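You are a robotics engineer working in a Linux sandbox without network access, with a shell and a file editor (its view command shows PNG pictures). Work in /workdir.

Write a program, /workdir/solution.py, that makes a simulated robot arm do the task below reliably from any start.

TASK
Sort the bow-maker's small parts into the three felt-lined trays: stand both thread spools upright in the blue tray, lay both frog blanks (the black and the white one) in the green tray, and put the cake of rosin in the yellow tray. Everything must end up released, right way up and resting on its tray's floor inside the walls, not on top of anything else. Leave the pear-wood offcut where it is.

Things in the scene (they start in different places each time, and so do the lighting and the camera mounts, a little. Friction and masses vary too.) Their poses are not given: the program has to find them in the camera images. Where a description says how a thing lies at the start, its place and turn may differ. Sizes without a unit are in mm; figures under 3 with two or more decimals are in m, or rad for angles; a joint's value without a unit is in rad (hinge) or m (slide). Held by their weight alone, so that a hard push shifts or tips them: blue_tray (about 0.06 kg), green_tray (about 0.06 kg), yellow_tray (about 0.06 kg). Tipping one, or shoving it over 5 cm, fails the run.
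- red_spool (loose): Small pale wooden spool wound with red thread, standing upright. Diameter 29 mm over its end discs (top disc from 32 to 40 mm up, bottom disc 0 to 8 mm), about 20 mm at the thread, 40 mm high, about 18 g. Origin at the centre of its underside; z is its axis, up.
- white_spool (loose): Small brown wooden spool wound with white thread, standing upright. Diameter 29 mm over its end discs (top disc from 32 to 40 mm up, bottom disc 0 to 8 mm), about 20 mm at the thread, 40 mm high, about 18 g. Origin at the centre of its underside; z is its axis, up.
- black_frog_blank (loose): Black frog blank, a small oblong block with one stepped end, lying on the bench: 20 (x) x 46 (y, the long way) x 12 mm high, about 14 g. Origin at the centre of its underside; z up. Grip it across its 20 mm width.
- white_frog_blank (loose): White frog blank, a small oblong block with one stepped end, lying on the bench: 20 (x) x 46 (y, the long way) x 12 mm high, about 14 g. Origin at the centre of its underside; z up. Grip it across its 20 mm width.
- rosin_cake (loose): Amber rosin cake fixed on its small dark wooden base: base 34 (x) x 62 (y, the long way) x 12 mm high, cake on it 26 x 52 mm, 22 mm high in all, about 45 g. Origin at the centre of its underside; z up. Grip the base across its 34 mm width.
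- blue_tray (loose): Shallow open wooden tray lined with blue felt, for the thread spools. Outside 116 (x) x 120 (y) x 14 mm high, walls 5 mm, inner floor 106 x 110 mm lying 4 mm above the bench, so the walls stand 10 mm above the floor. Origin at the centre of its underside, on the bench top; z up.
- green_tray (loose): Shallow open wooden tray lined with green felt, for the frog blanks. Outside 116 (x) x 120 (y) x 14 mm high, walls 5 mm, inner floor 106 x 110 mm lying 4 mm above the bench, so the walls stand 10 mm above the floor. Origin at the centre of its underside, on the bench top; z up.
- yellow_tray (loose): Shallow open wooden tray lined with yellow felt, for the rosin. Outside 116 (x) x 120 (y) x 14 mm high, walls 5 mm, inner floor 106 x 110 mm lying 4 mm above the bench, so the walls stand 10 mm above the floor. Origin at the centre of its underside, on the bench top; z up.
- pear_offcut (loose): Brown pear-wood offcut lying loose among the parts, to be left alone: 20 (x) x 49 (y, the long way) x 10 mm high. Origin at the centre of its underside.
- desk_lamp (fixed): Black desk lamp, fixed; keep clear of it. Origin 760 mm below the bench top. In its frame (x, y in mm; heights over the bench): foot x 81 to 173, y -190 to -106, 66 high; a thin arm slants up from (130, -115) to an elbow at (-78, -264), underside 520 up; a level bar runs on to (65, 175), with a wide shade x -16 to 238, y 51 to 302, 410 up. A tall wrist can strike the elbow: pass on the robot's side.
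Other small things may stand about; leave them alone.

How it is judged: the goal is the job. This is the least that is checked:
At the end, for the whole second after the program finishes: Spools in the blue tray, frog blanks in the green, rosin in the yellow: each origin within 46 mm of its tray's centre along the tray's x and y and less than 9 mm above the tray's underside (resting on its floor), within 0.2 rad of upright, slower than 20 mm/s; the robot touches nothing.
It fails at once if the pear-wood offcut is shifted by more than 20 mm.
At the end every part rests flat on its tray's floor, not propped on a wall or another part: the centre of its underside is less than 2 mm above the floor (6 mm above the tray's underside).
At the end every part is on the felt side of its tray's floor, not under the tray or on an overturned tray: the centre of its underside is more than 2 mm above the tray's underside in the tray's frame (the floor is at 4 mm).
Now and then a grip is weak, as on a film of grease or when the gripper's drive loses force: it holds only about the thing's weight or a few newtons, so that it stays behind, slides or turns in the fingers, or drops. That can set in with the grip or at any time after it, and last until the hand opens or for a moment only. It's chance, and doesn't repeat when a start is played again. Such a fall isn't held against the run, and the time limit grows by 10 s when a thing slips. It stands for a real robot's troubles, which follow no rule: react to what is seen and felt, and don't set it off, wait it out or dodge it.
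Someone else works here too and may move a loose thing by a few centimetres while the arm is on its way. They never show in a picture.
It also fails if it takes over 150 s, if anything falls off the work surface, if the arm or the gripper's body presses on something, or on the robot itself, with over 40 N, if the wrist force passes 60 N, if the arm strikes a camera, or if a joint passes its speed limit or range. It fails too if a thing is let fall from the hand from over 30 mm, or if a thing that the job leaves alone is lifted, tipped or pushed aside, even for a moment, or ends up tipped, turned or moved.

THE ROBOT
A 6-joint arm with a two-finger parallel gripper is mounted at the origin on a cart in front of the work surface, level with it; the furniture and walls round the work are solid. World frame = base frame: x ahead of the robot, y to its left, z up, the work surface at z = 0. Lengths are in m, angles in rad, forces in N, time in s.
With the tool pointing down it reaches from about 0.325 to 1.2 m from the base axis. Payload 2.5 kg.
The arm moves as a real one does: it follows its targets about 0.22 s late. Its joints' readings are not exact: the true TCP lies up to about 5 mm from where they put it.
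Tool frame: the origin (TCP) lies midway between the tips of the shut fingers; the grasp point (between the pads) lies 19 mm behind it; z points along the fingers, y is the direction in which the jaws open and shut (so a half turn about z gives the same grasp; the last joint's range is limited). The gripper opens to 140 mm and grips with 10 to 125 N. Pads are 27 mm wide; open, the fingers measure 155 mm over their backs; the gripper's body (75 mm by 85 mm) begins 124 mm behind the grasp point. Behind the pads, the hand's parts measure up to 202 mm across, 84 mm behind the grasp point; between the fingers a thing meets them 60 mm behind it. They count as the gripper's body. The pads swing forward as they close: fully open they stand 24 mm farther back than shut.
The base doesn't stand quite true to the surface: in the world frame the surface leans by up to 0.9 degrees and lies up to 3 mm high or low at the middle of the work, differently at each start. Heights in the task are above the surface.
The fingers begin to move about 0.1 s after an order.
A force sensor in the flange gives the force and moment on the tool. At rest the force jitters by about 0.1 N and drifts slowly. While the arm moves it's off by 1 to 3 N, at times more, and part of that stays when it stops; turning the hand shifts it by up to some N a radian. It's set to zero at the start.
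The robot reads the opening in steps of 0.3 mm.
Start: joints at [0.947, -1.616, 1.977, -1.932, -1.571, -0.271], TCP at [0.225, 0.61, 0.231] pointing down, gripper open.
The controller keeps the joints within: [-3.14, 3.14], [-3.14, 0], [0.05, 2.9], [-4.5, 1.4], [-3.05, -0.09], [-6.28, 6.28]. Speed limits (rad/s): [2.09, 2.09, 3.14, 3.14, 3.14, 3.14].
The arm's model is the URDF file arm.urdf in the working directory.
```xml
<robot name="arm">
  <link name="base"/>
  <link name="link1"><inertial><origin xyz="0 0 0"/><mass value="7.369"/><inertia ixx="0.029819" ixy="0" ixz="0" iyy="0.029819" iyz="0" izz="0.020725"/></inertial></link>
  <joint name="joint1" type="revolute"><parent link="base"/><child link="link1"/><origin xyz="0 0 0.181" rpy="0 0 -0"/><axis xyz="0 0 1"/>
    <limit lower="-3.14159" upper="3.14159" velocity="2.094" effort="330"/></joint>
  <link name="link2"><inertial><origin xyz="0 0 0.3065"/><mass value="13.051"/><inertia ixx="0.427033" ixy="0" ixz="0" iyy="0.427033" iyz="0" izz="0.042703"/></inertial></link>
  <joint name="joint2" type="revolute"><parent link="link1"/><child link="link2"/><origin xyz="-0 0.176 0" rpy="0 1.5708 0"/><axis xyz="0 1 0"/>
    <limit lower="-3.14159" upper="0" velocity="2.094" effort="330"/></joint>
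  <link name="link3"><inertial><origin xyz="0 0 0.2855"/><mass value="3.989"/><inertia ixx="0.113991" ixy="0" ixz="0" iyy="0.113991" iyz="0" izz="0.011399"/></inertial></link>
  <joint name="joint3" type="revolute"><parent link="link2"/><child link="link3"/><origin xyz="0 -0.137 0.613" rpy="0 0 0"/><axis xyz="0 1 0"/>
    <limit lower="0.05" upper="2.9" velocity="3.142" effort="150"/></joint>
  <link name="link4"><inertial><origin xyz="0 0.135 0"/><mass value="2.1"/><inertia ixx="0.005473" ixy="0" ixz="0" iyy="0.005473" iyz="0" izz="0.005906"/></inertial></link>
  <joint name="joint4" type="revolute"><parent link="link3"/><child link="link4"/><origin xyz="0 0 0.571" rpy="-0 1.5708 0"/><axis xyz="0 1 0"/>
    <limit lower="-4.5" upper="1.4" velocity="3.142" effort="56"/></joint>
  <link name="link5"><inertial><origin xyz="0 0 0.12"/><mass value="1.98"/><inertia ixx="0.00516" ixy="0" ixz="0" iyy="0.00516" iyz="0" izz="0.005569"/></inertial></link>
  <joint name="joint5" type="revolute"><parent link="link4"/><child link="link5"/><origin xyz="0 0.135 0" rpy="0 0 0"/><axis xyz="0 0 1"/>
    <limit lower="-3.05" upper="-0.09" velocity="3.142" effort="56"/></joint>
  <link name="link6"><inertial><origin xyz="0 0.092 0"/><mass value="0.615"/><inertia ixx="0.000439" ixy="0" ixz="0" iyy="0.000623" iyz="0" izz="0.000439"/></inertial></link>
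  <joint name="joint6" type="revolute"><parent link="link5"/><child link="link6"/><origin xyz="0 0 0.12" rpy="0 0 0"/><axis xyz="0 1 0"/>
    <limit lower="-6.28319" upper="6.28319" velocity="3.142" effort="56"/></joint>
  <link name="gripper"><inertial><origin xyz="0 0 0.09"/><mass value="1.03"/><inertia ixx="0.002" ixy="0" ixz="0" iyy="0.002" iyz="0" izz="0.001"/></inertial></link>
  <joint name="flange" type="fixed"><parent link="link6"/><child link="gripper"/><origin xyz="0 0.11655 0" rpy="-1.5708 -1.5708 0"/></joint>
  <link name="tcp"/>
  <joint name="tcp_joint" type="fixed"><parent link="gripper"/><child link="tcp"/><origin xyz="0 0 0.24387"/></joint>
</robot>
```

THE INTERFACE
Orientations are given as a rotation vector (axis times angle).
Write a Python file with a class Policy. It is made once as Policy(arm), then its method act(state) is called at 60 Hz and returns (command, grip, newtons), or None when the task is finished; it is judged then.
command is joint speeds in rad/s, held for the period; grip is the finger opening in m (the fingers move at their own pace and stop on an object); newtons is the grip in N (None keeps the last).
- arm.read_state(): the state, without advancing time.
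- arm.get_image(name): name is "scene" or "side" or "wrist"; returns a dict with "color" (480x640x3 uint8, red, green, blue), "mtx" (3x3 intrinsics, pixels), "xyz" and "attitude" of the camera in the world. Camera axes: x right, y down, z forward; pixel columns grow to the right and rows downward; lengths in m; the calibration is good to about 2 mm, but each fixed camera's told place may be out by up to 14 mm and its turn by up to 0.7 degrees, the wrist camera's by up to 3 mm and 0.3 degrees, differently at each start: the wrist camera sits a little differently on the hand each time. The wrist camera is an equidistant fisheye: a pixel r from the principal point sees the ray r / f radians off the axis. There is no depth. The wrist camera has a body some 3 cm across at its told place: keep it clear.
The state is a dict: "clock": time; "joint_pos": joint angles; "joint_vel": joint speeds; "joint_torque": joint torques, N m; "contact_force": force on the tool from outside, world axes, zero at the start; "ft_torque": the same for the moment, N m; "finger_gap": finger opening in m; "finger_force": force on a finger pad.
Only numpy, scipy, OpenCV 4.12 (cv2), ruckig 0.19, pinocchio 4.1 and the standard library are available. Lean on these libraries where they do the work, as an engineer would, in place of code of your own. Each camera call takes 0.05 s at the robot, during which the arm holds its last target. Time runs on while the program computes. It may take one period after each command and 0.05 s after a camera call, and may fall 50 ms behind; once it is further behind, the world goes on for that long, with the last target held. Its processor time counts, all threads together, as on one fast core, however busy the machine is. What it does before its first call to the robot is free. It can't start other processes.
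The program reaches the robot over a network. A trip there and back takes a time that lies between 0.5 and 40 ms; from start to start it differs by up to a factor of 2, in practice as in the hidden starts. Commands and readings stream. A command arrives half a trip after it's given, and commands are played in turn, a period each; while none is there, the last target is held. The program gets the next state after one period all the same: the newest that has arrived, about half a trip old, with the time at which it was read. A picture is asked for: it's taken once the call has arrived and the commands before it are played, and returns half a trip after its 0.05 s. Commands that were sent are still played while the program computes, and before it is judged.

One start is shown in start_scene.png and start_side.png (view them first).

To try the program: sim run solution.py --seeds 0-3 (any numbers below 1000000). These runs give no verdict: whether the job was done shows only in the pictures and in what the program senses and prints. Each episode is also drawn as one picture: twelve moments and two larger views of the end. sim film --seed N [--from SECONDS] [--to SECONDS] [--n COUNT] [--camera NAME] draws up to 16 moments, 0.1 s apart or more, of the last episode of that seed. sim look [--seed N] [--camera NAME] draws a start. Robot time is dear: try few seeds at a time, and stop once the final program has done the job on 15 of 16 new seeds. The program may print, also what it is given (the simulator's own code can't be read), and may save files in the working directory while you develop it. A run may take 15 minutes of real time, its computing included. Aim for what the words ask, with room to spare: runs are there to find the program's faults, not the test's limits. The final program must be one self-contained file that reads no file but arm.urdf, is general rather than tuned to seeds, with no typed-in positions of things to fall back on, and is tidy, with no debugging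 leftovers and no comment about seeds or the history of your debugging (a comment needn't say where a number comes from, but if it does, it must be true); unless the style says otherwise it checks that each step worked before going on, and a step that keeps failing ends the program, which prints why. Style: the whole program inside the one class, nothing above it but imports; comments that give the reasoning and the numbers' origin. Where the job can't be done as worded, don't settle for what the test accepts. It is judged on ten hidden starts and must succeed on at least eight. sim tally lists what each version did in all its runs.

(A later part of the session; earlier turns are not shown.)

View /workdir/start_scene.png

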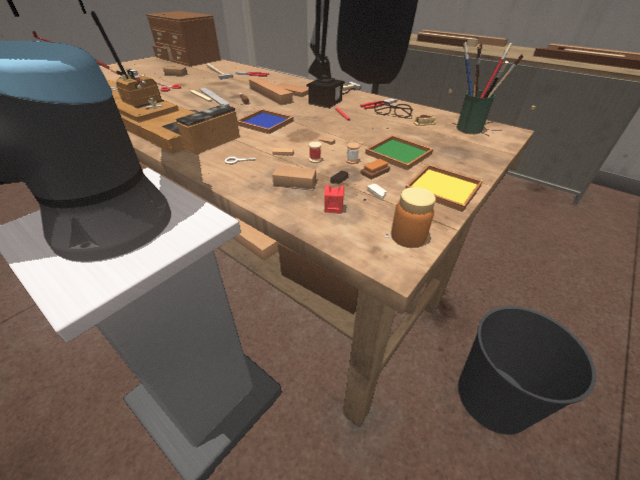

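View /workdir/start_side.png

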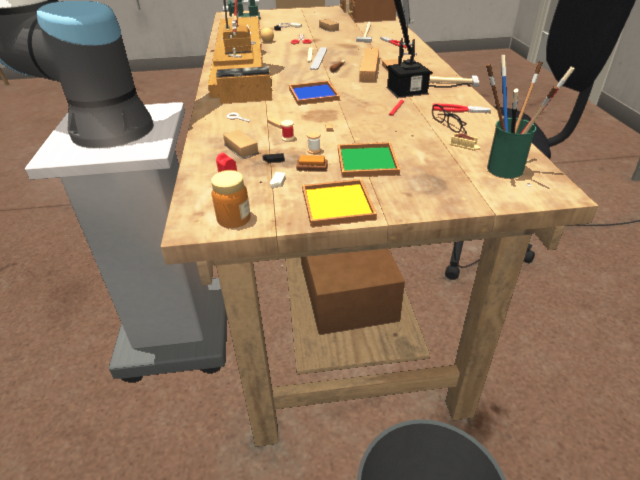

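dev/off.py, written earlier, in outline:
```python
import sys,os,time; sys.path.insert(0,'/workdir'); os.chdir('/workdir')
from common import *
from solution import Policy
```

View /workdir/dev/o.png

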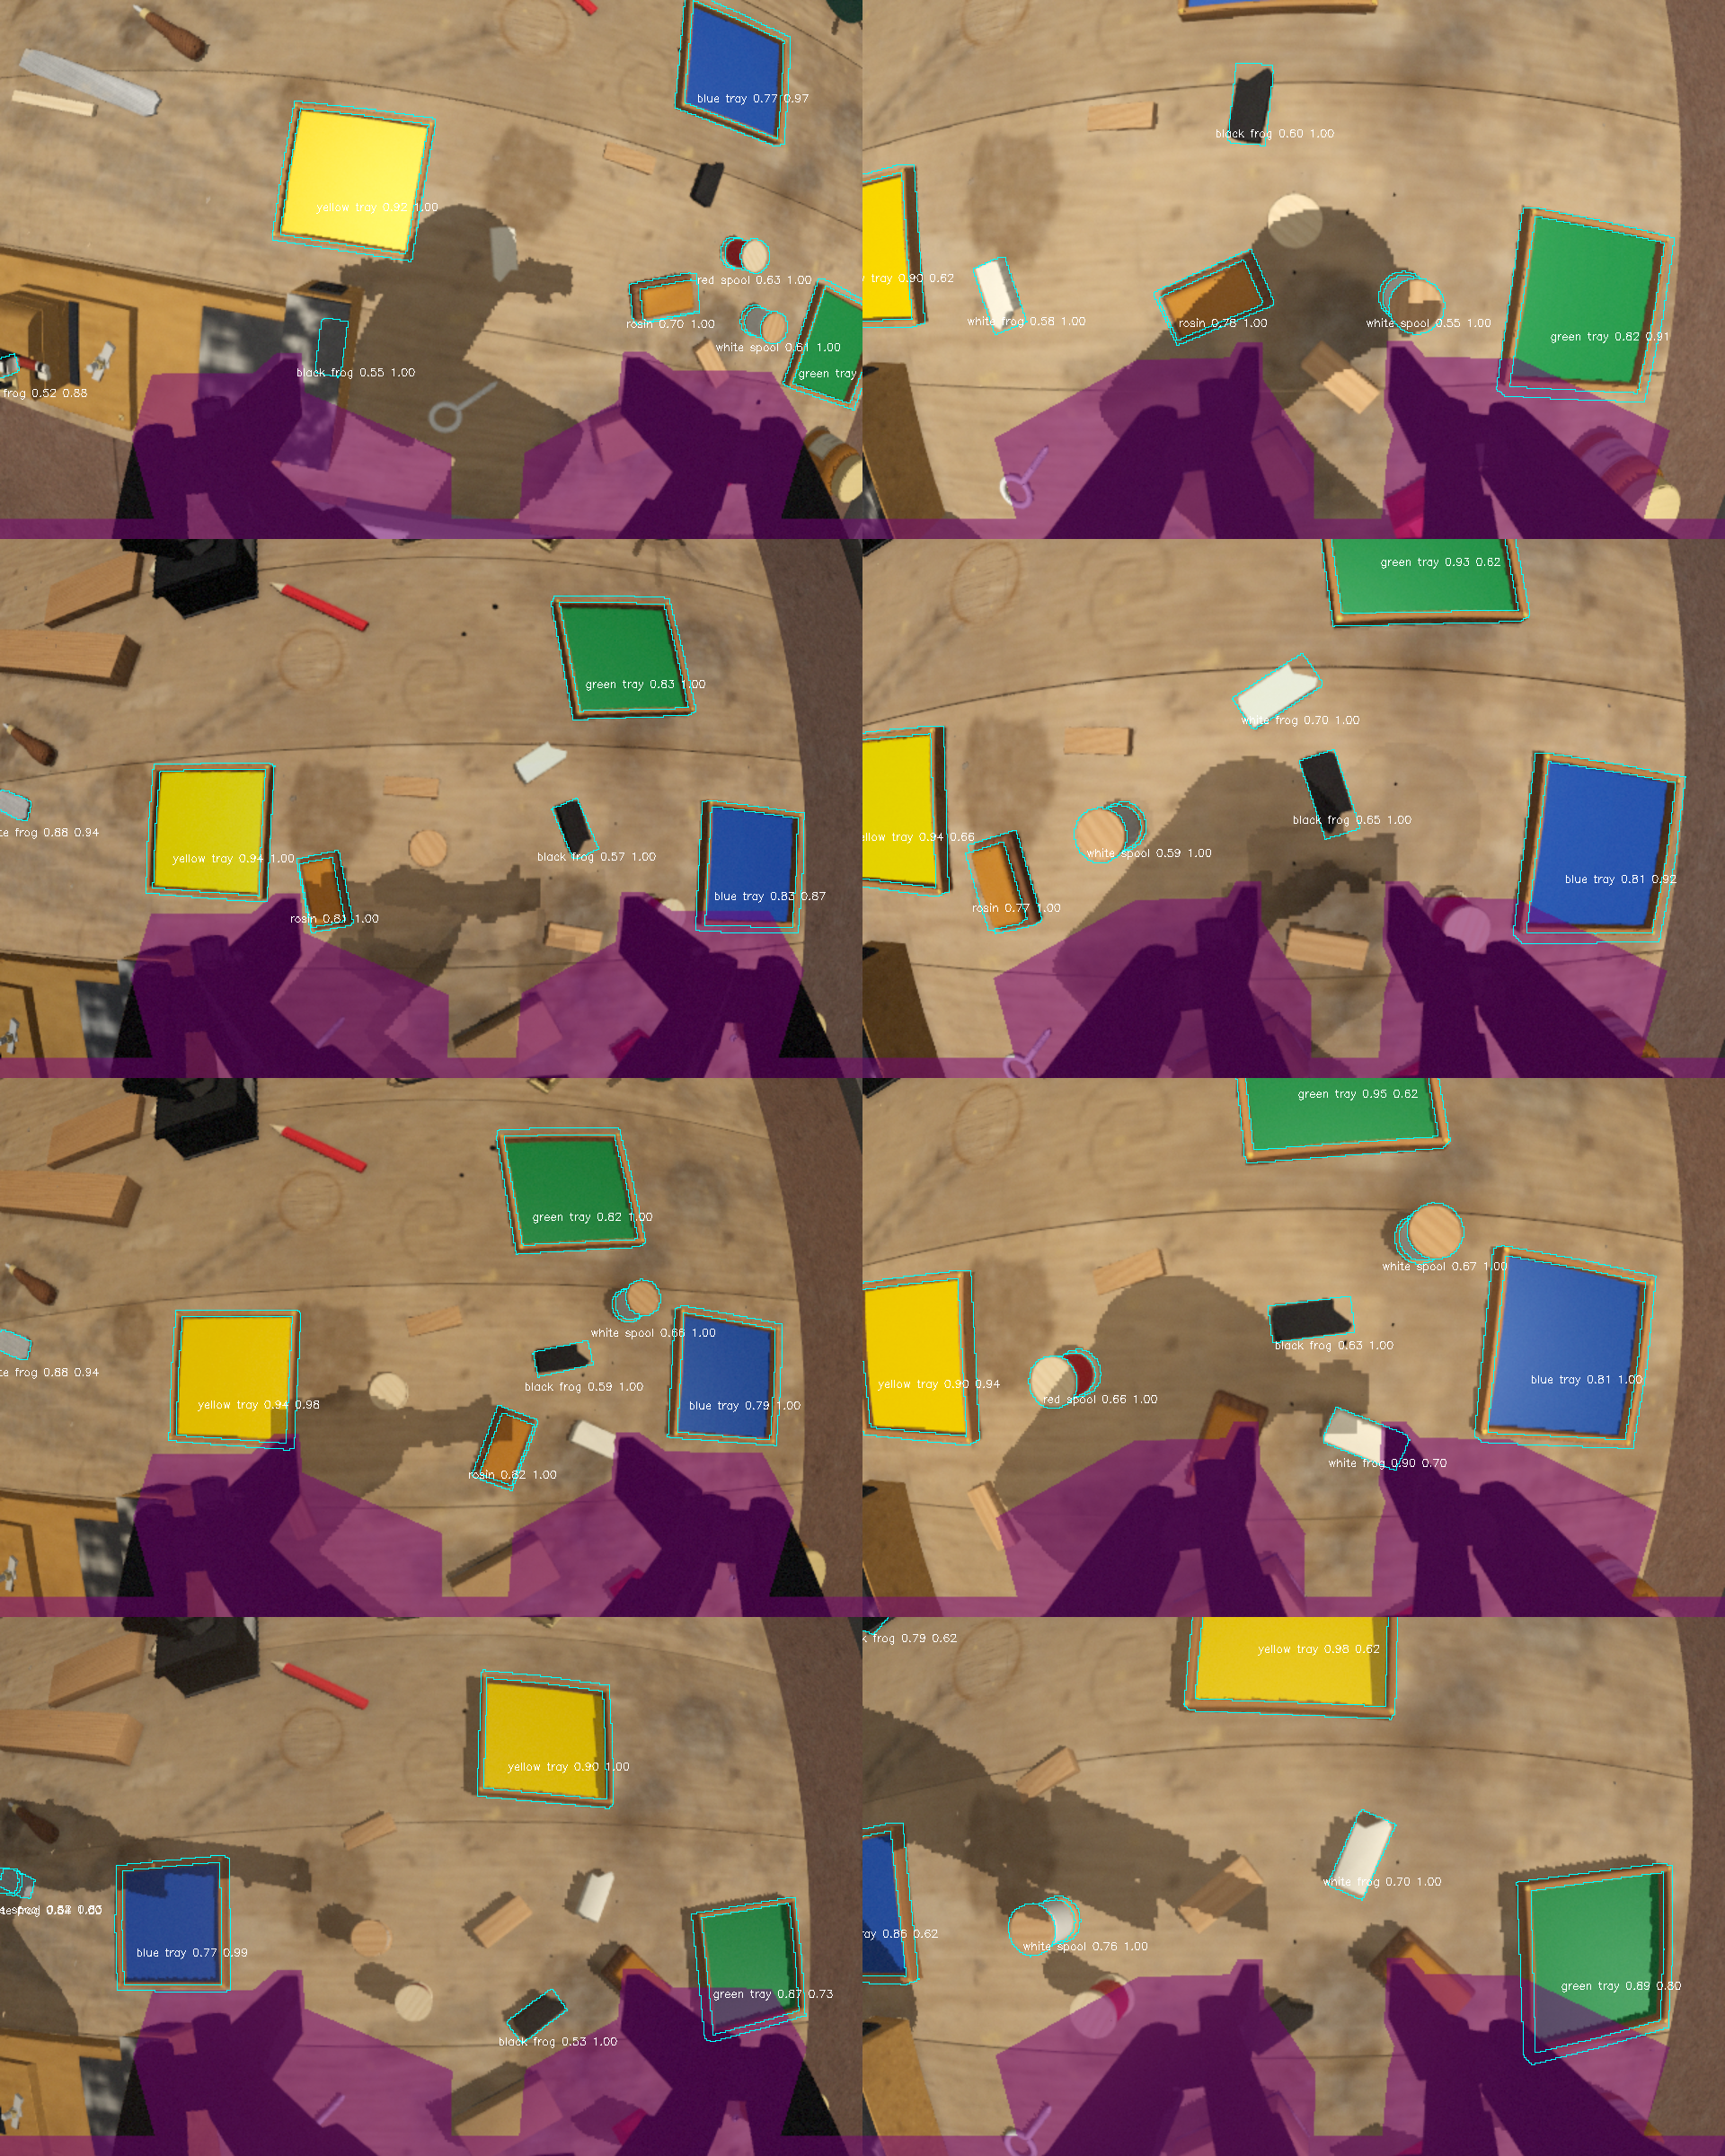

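```bash
cd /workdir; cat > dev/f.py <<'E'
from off import *
S=[]
for f in sorted(glob.glob('dev/p[12]_*.pkl')):
    shots,log=pickle.load(open(f,'rb')); S.append([(st,im) for n,st,im in shots if n=='wrist'])
out=[]
for s,i,n,z in [(0,4,'black frog',.012),(0,7,'white frog',.012),(1,4,'white frog',.012),(1,4,'black frog',.012),(2,4,'black frog',.012),(3,4,'white frog',.012),(0,5,'red spool',.04),(0,8,'red spool',.04),(0,8,'white spool',.04),(1,6,'white spool',.04),(0,7,'rosin',.022),(1,5,'rosin',.012)]:
    P=Policy(None); st,im=S[s][i]; P.state=st; v=P.classify(P.make_view(im))
    g=[b for b in P.blobs(v,n) if .4<b[0]<.6 and b[1]<.1][0]
    f=P.detect(v,n,g[:2],.01); G=np.moveaxis(np.indices((400,400)),0,-1)[...,::-1]*.0002-.04; G[...,1]*=-1
    W=np.dstack([G@P.spin(f.pose[2]).T+f.pose[:2],np.full((400,400),z)])
    a=cv2.remap(im['color'],P.project(v,W).astype(np.float32),None,cv2.INTER_CUBIC)
    for k in range(0,400,25): a[k,::5]=(0,255,255); a[::5,k]=(0,255,255)
    if 'spool' in n:
      for c,p in f.shape.solids:
        q=P.back_project(v,P.project(v,P.to_world(p,f.pose,0)),z); q=((q-f.pose[:2])@P.spin(f.pose[2])*(1,-1)+.04)/.0002
        cv2.polylines(a,[q[:20].astype(np.int32)],1,(0,0,255))
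    out.append(a)
save('dev/o.png',np.vstack([np.hstack(out[i:i+4]) for i in (0,4,8)]))
E
python3 dev/f.py
```

View /workdir/dev/o.png

```text
Traceback (most recent call last):
  File "/workdir/dev/f.py", line 10, in <module>
    W=np.dstack([G@P.spin(f.pose[2]).T+f.pose[:2],np.full((400,400),z)])
                          ^^^^^^
AttributeError: 'NoneType' object has no attribute 'pose'
```

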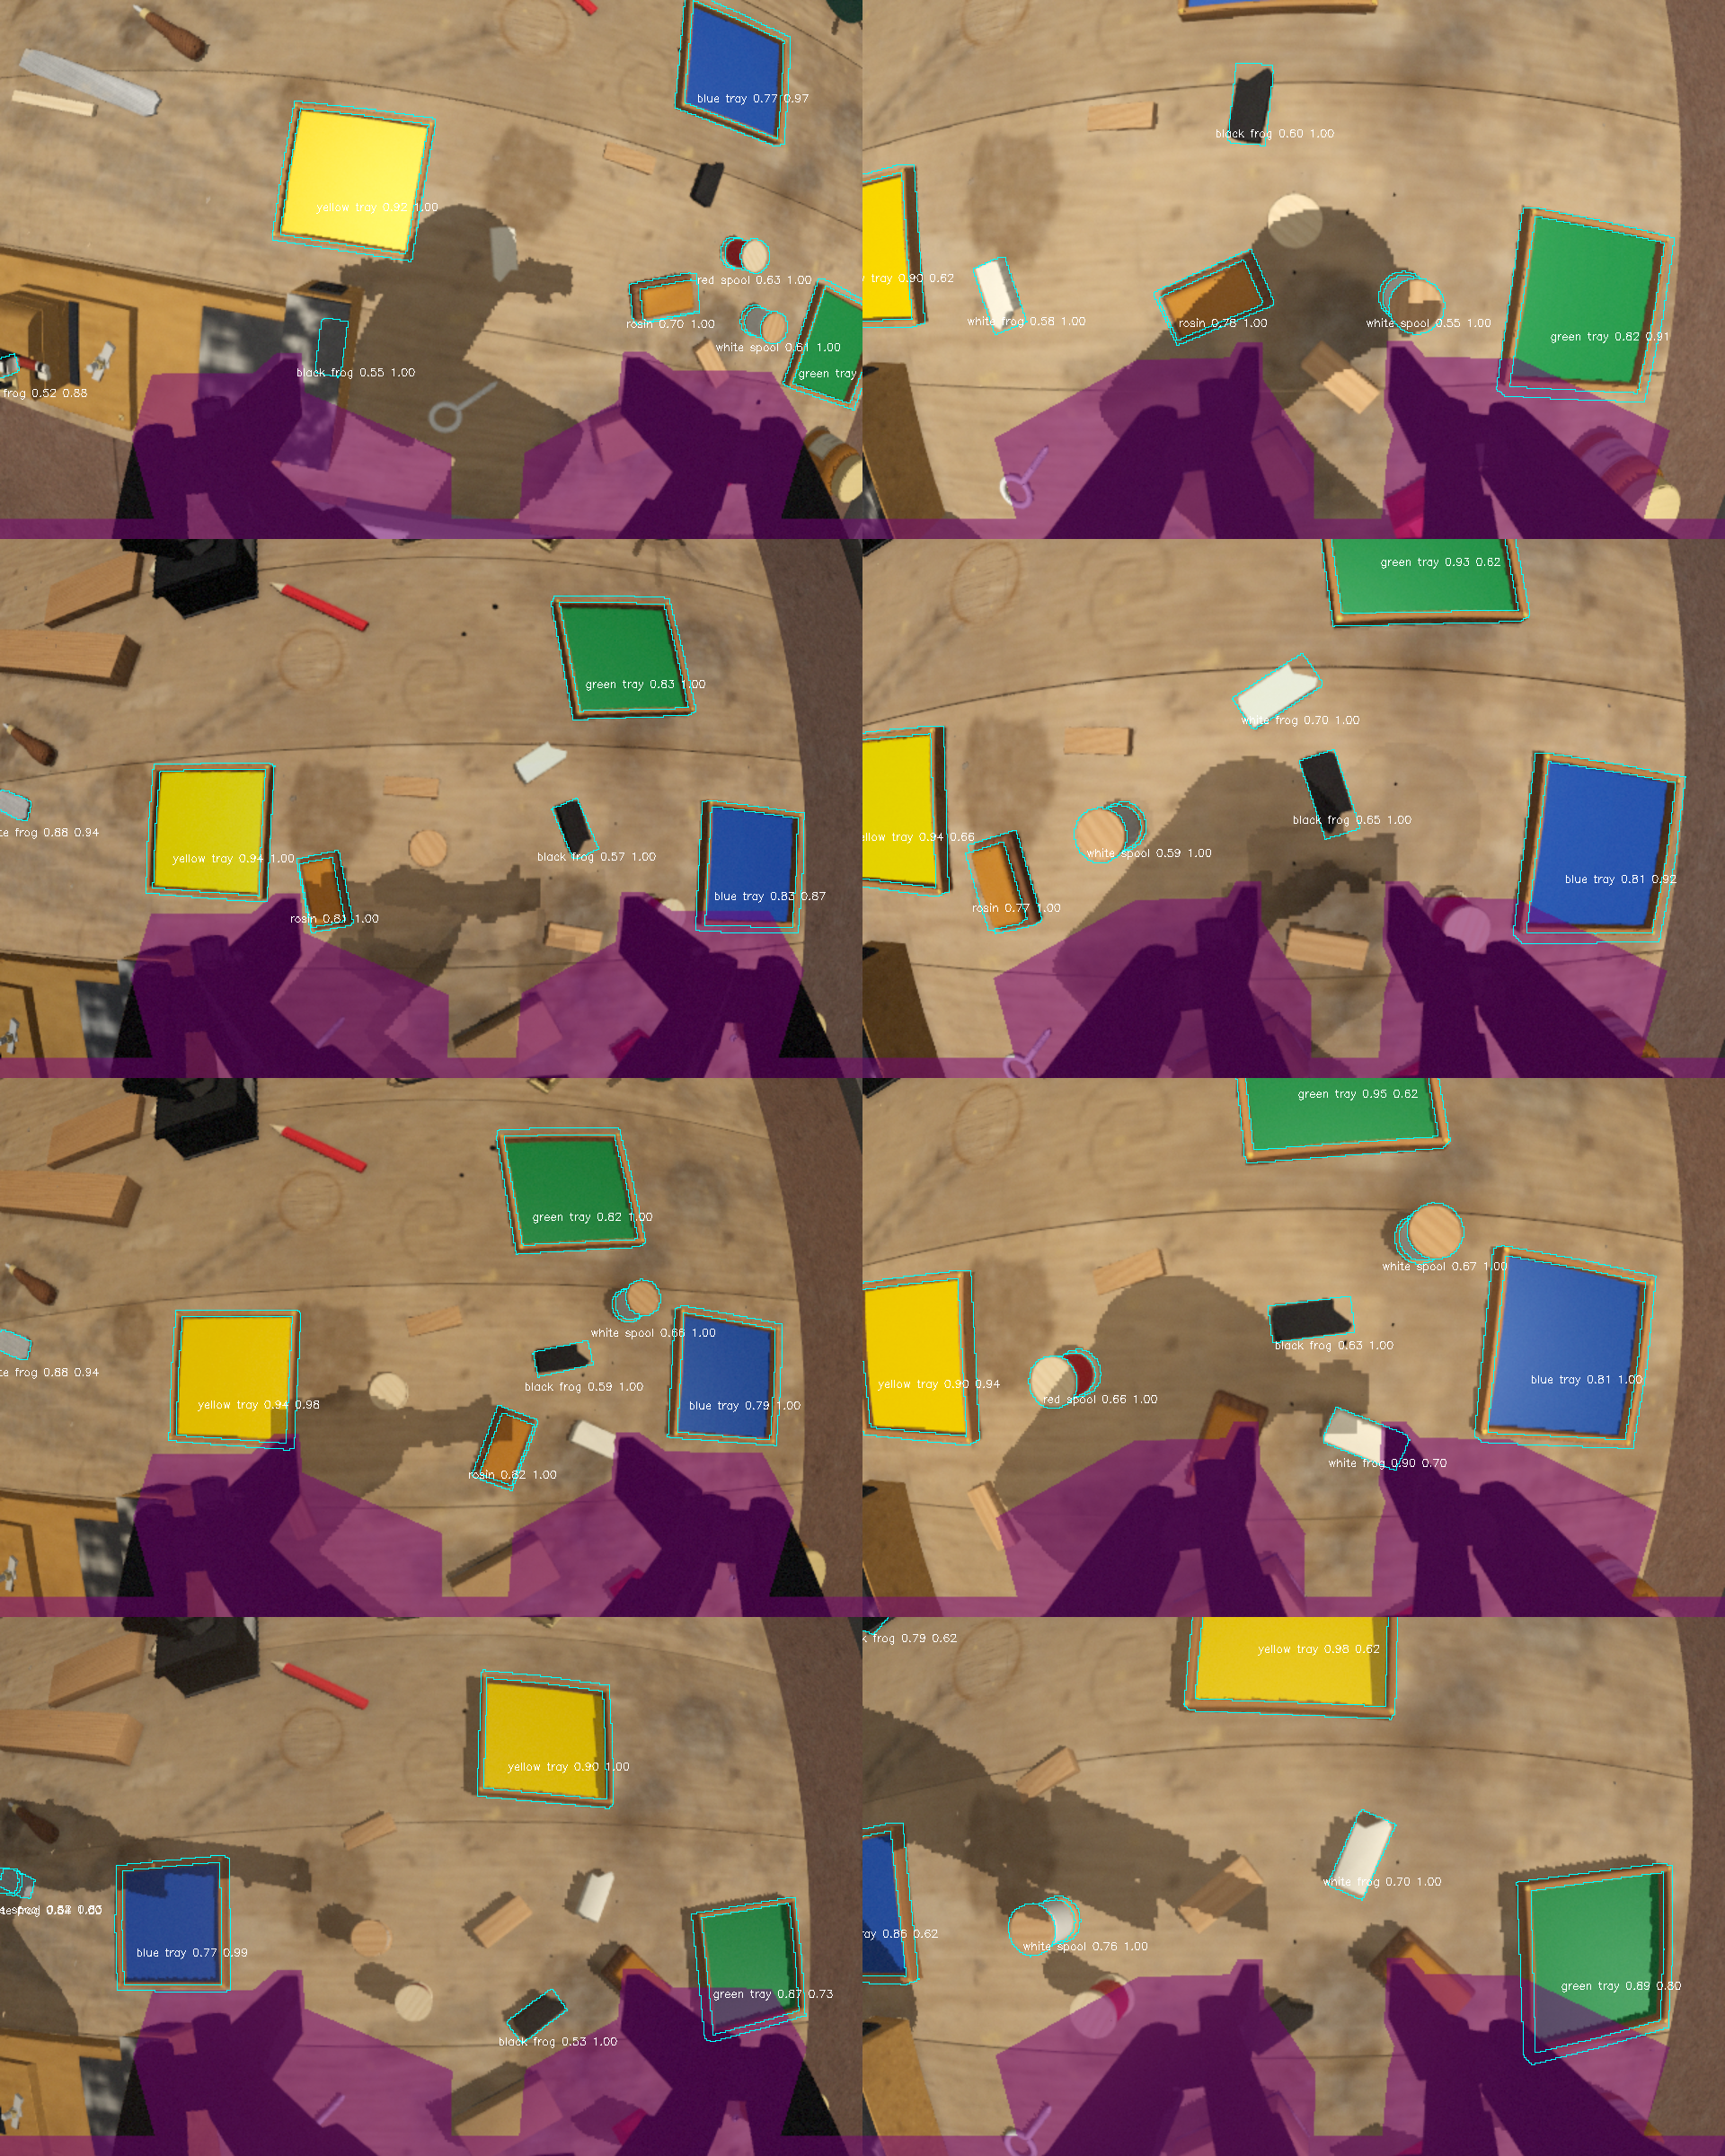

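```bash
cd /workdir; sed -i 's/    g=\[b for b.*/    F=[P.fit(v,P.shapes[n][0],b) for b in P.blobs(v,n) if .4<b[0]<.6 and b[1]<.1]/; s/f=P.detect(v,n,g\[:2\],.01)/f=max([x for x in F if x],key=lambda x:x.quality)/' dev/f.py; rm dev/o.png; python3 dev/f.py
```

View /workdir/dev/o.png

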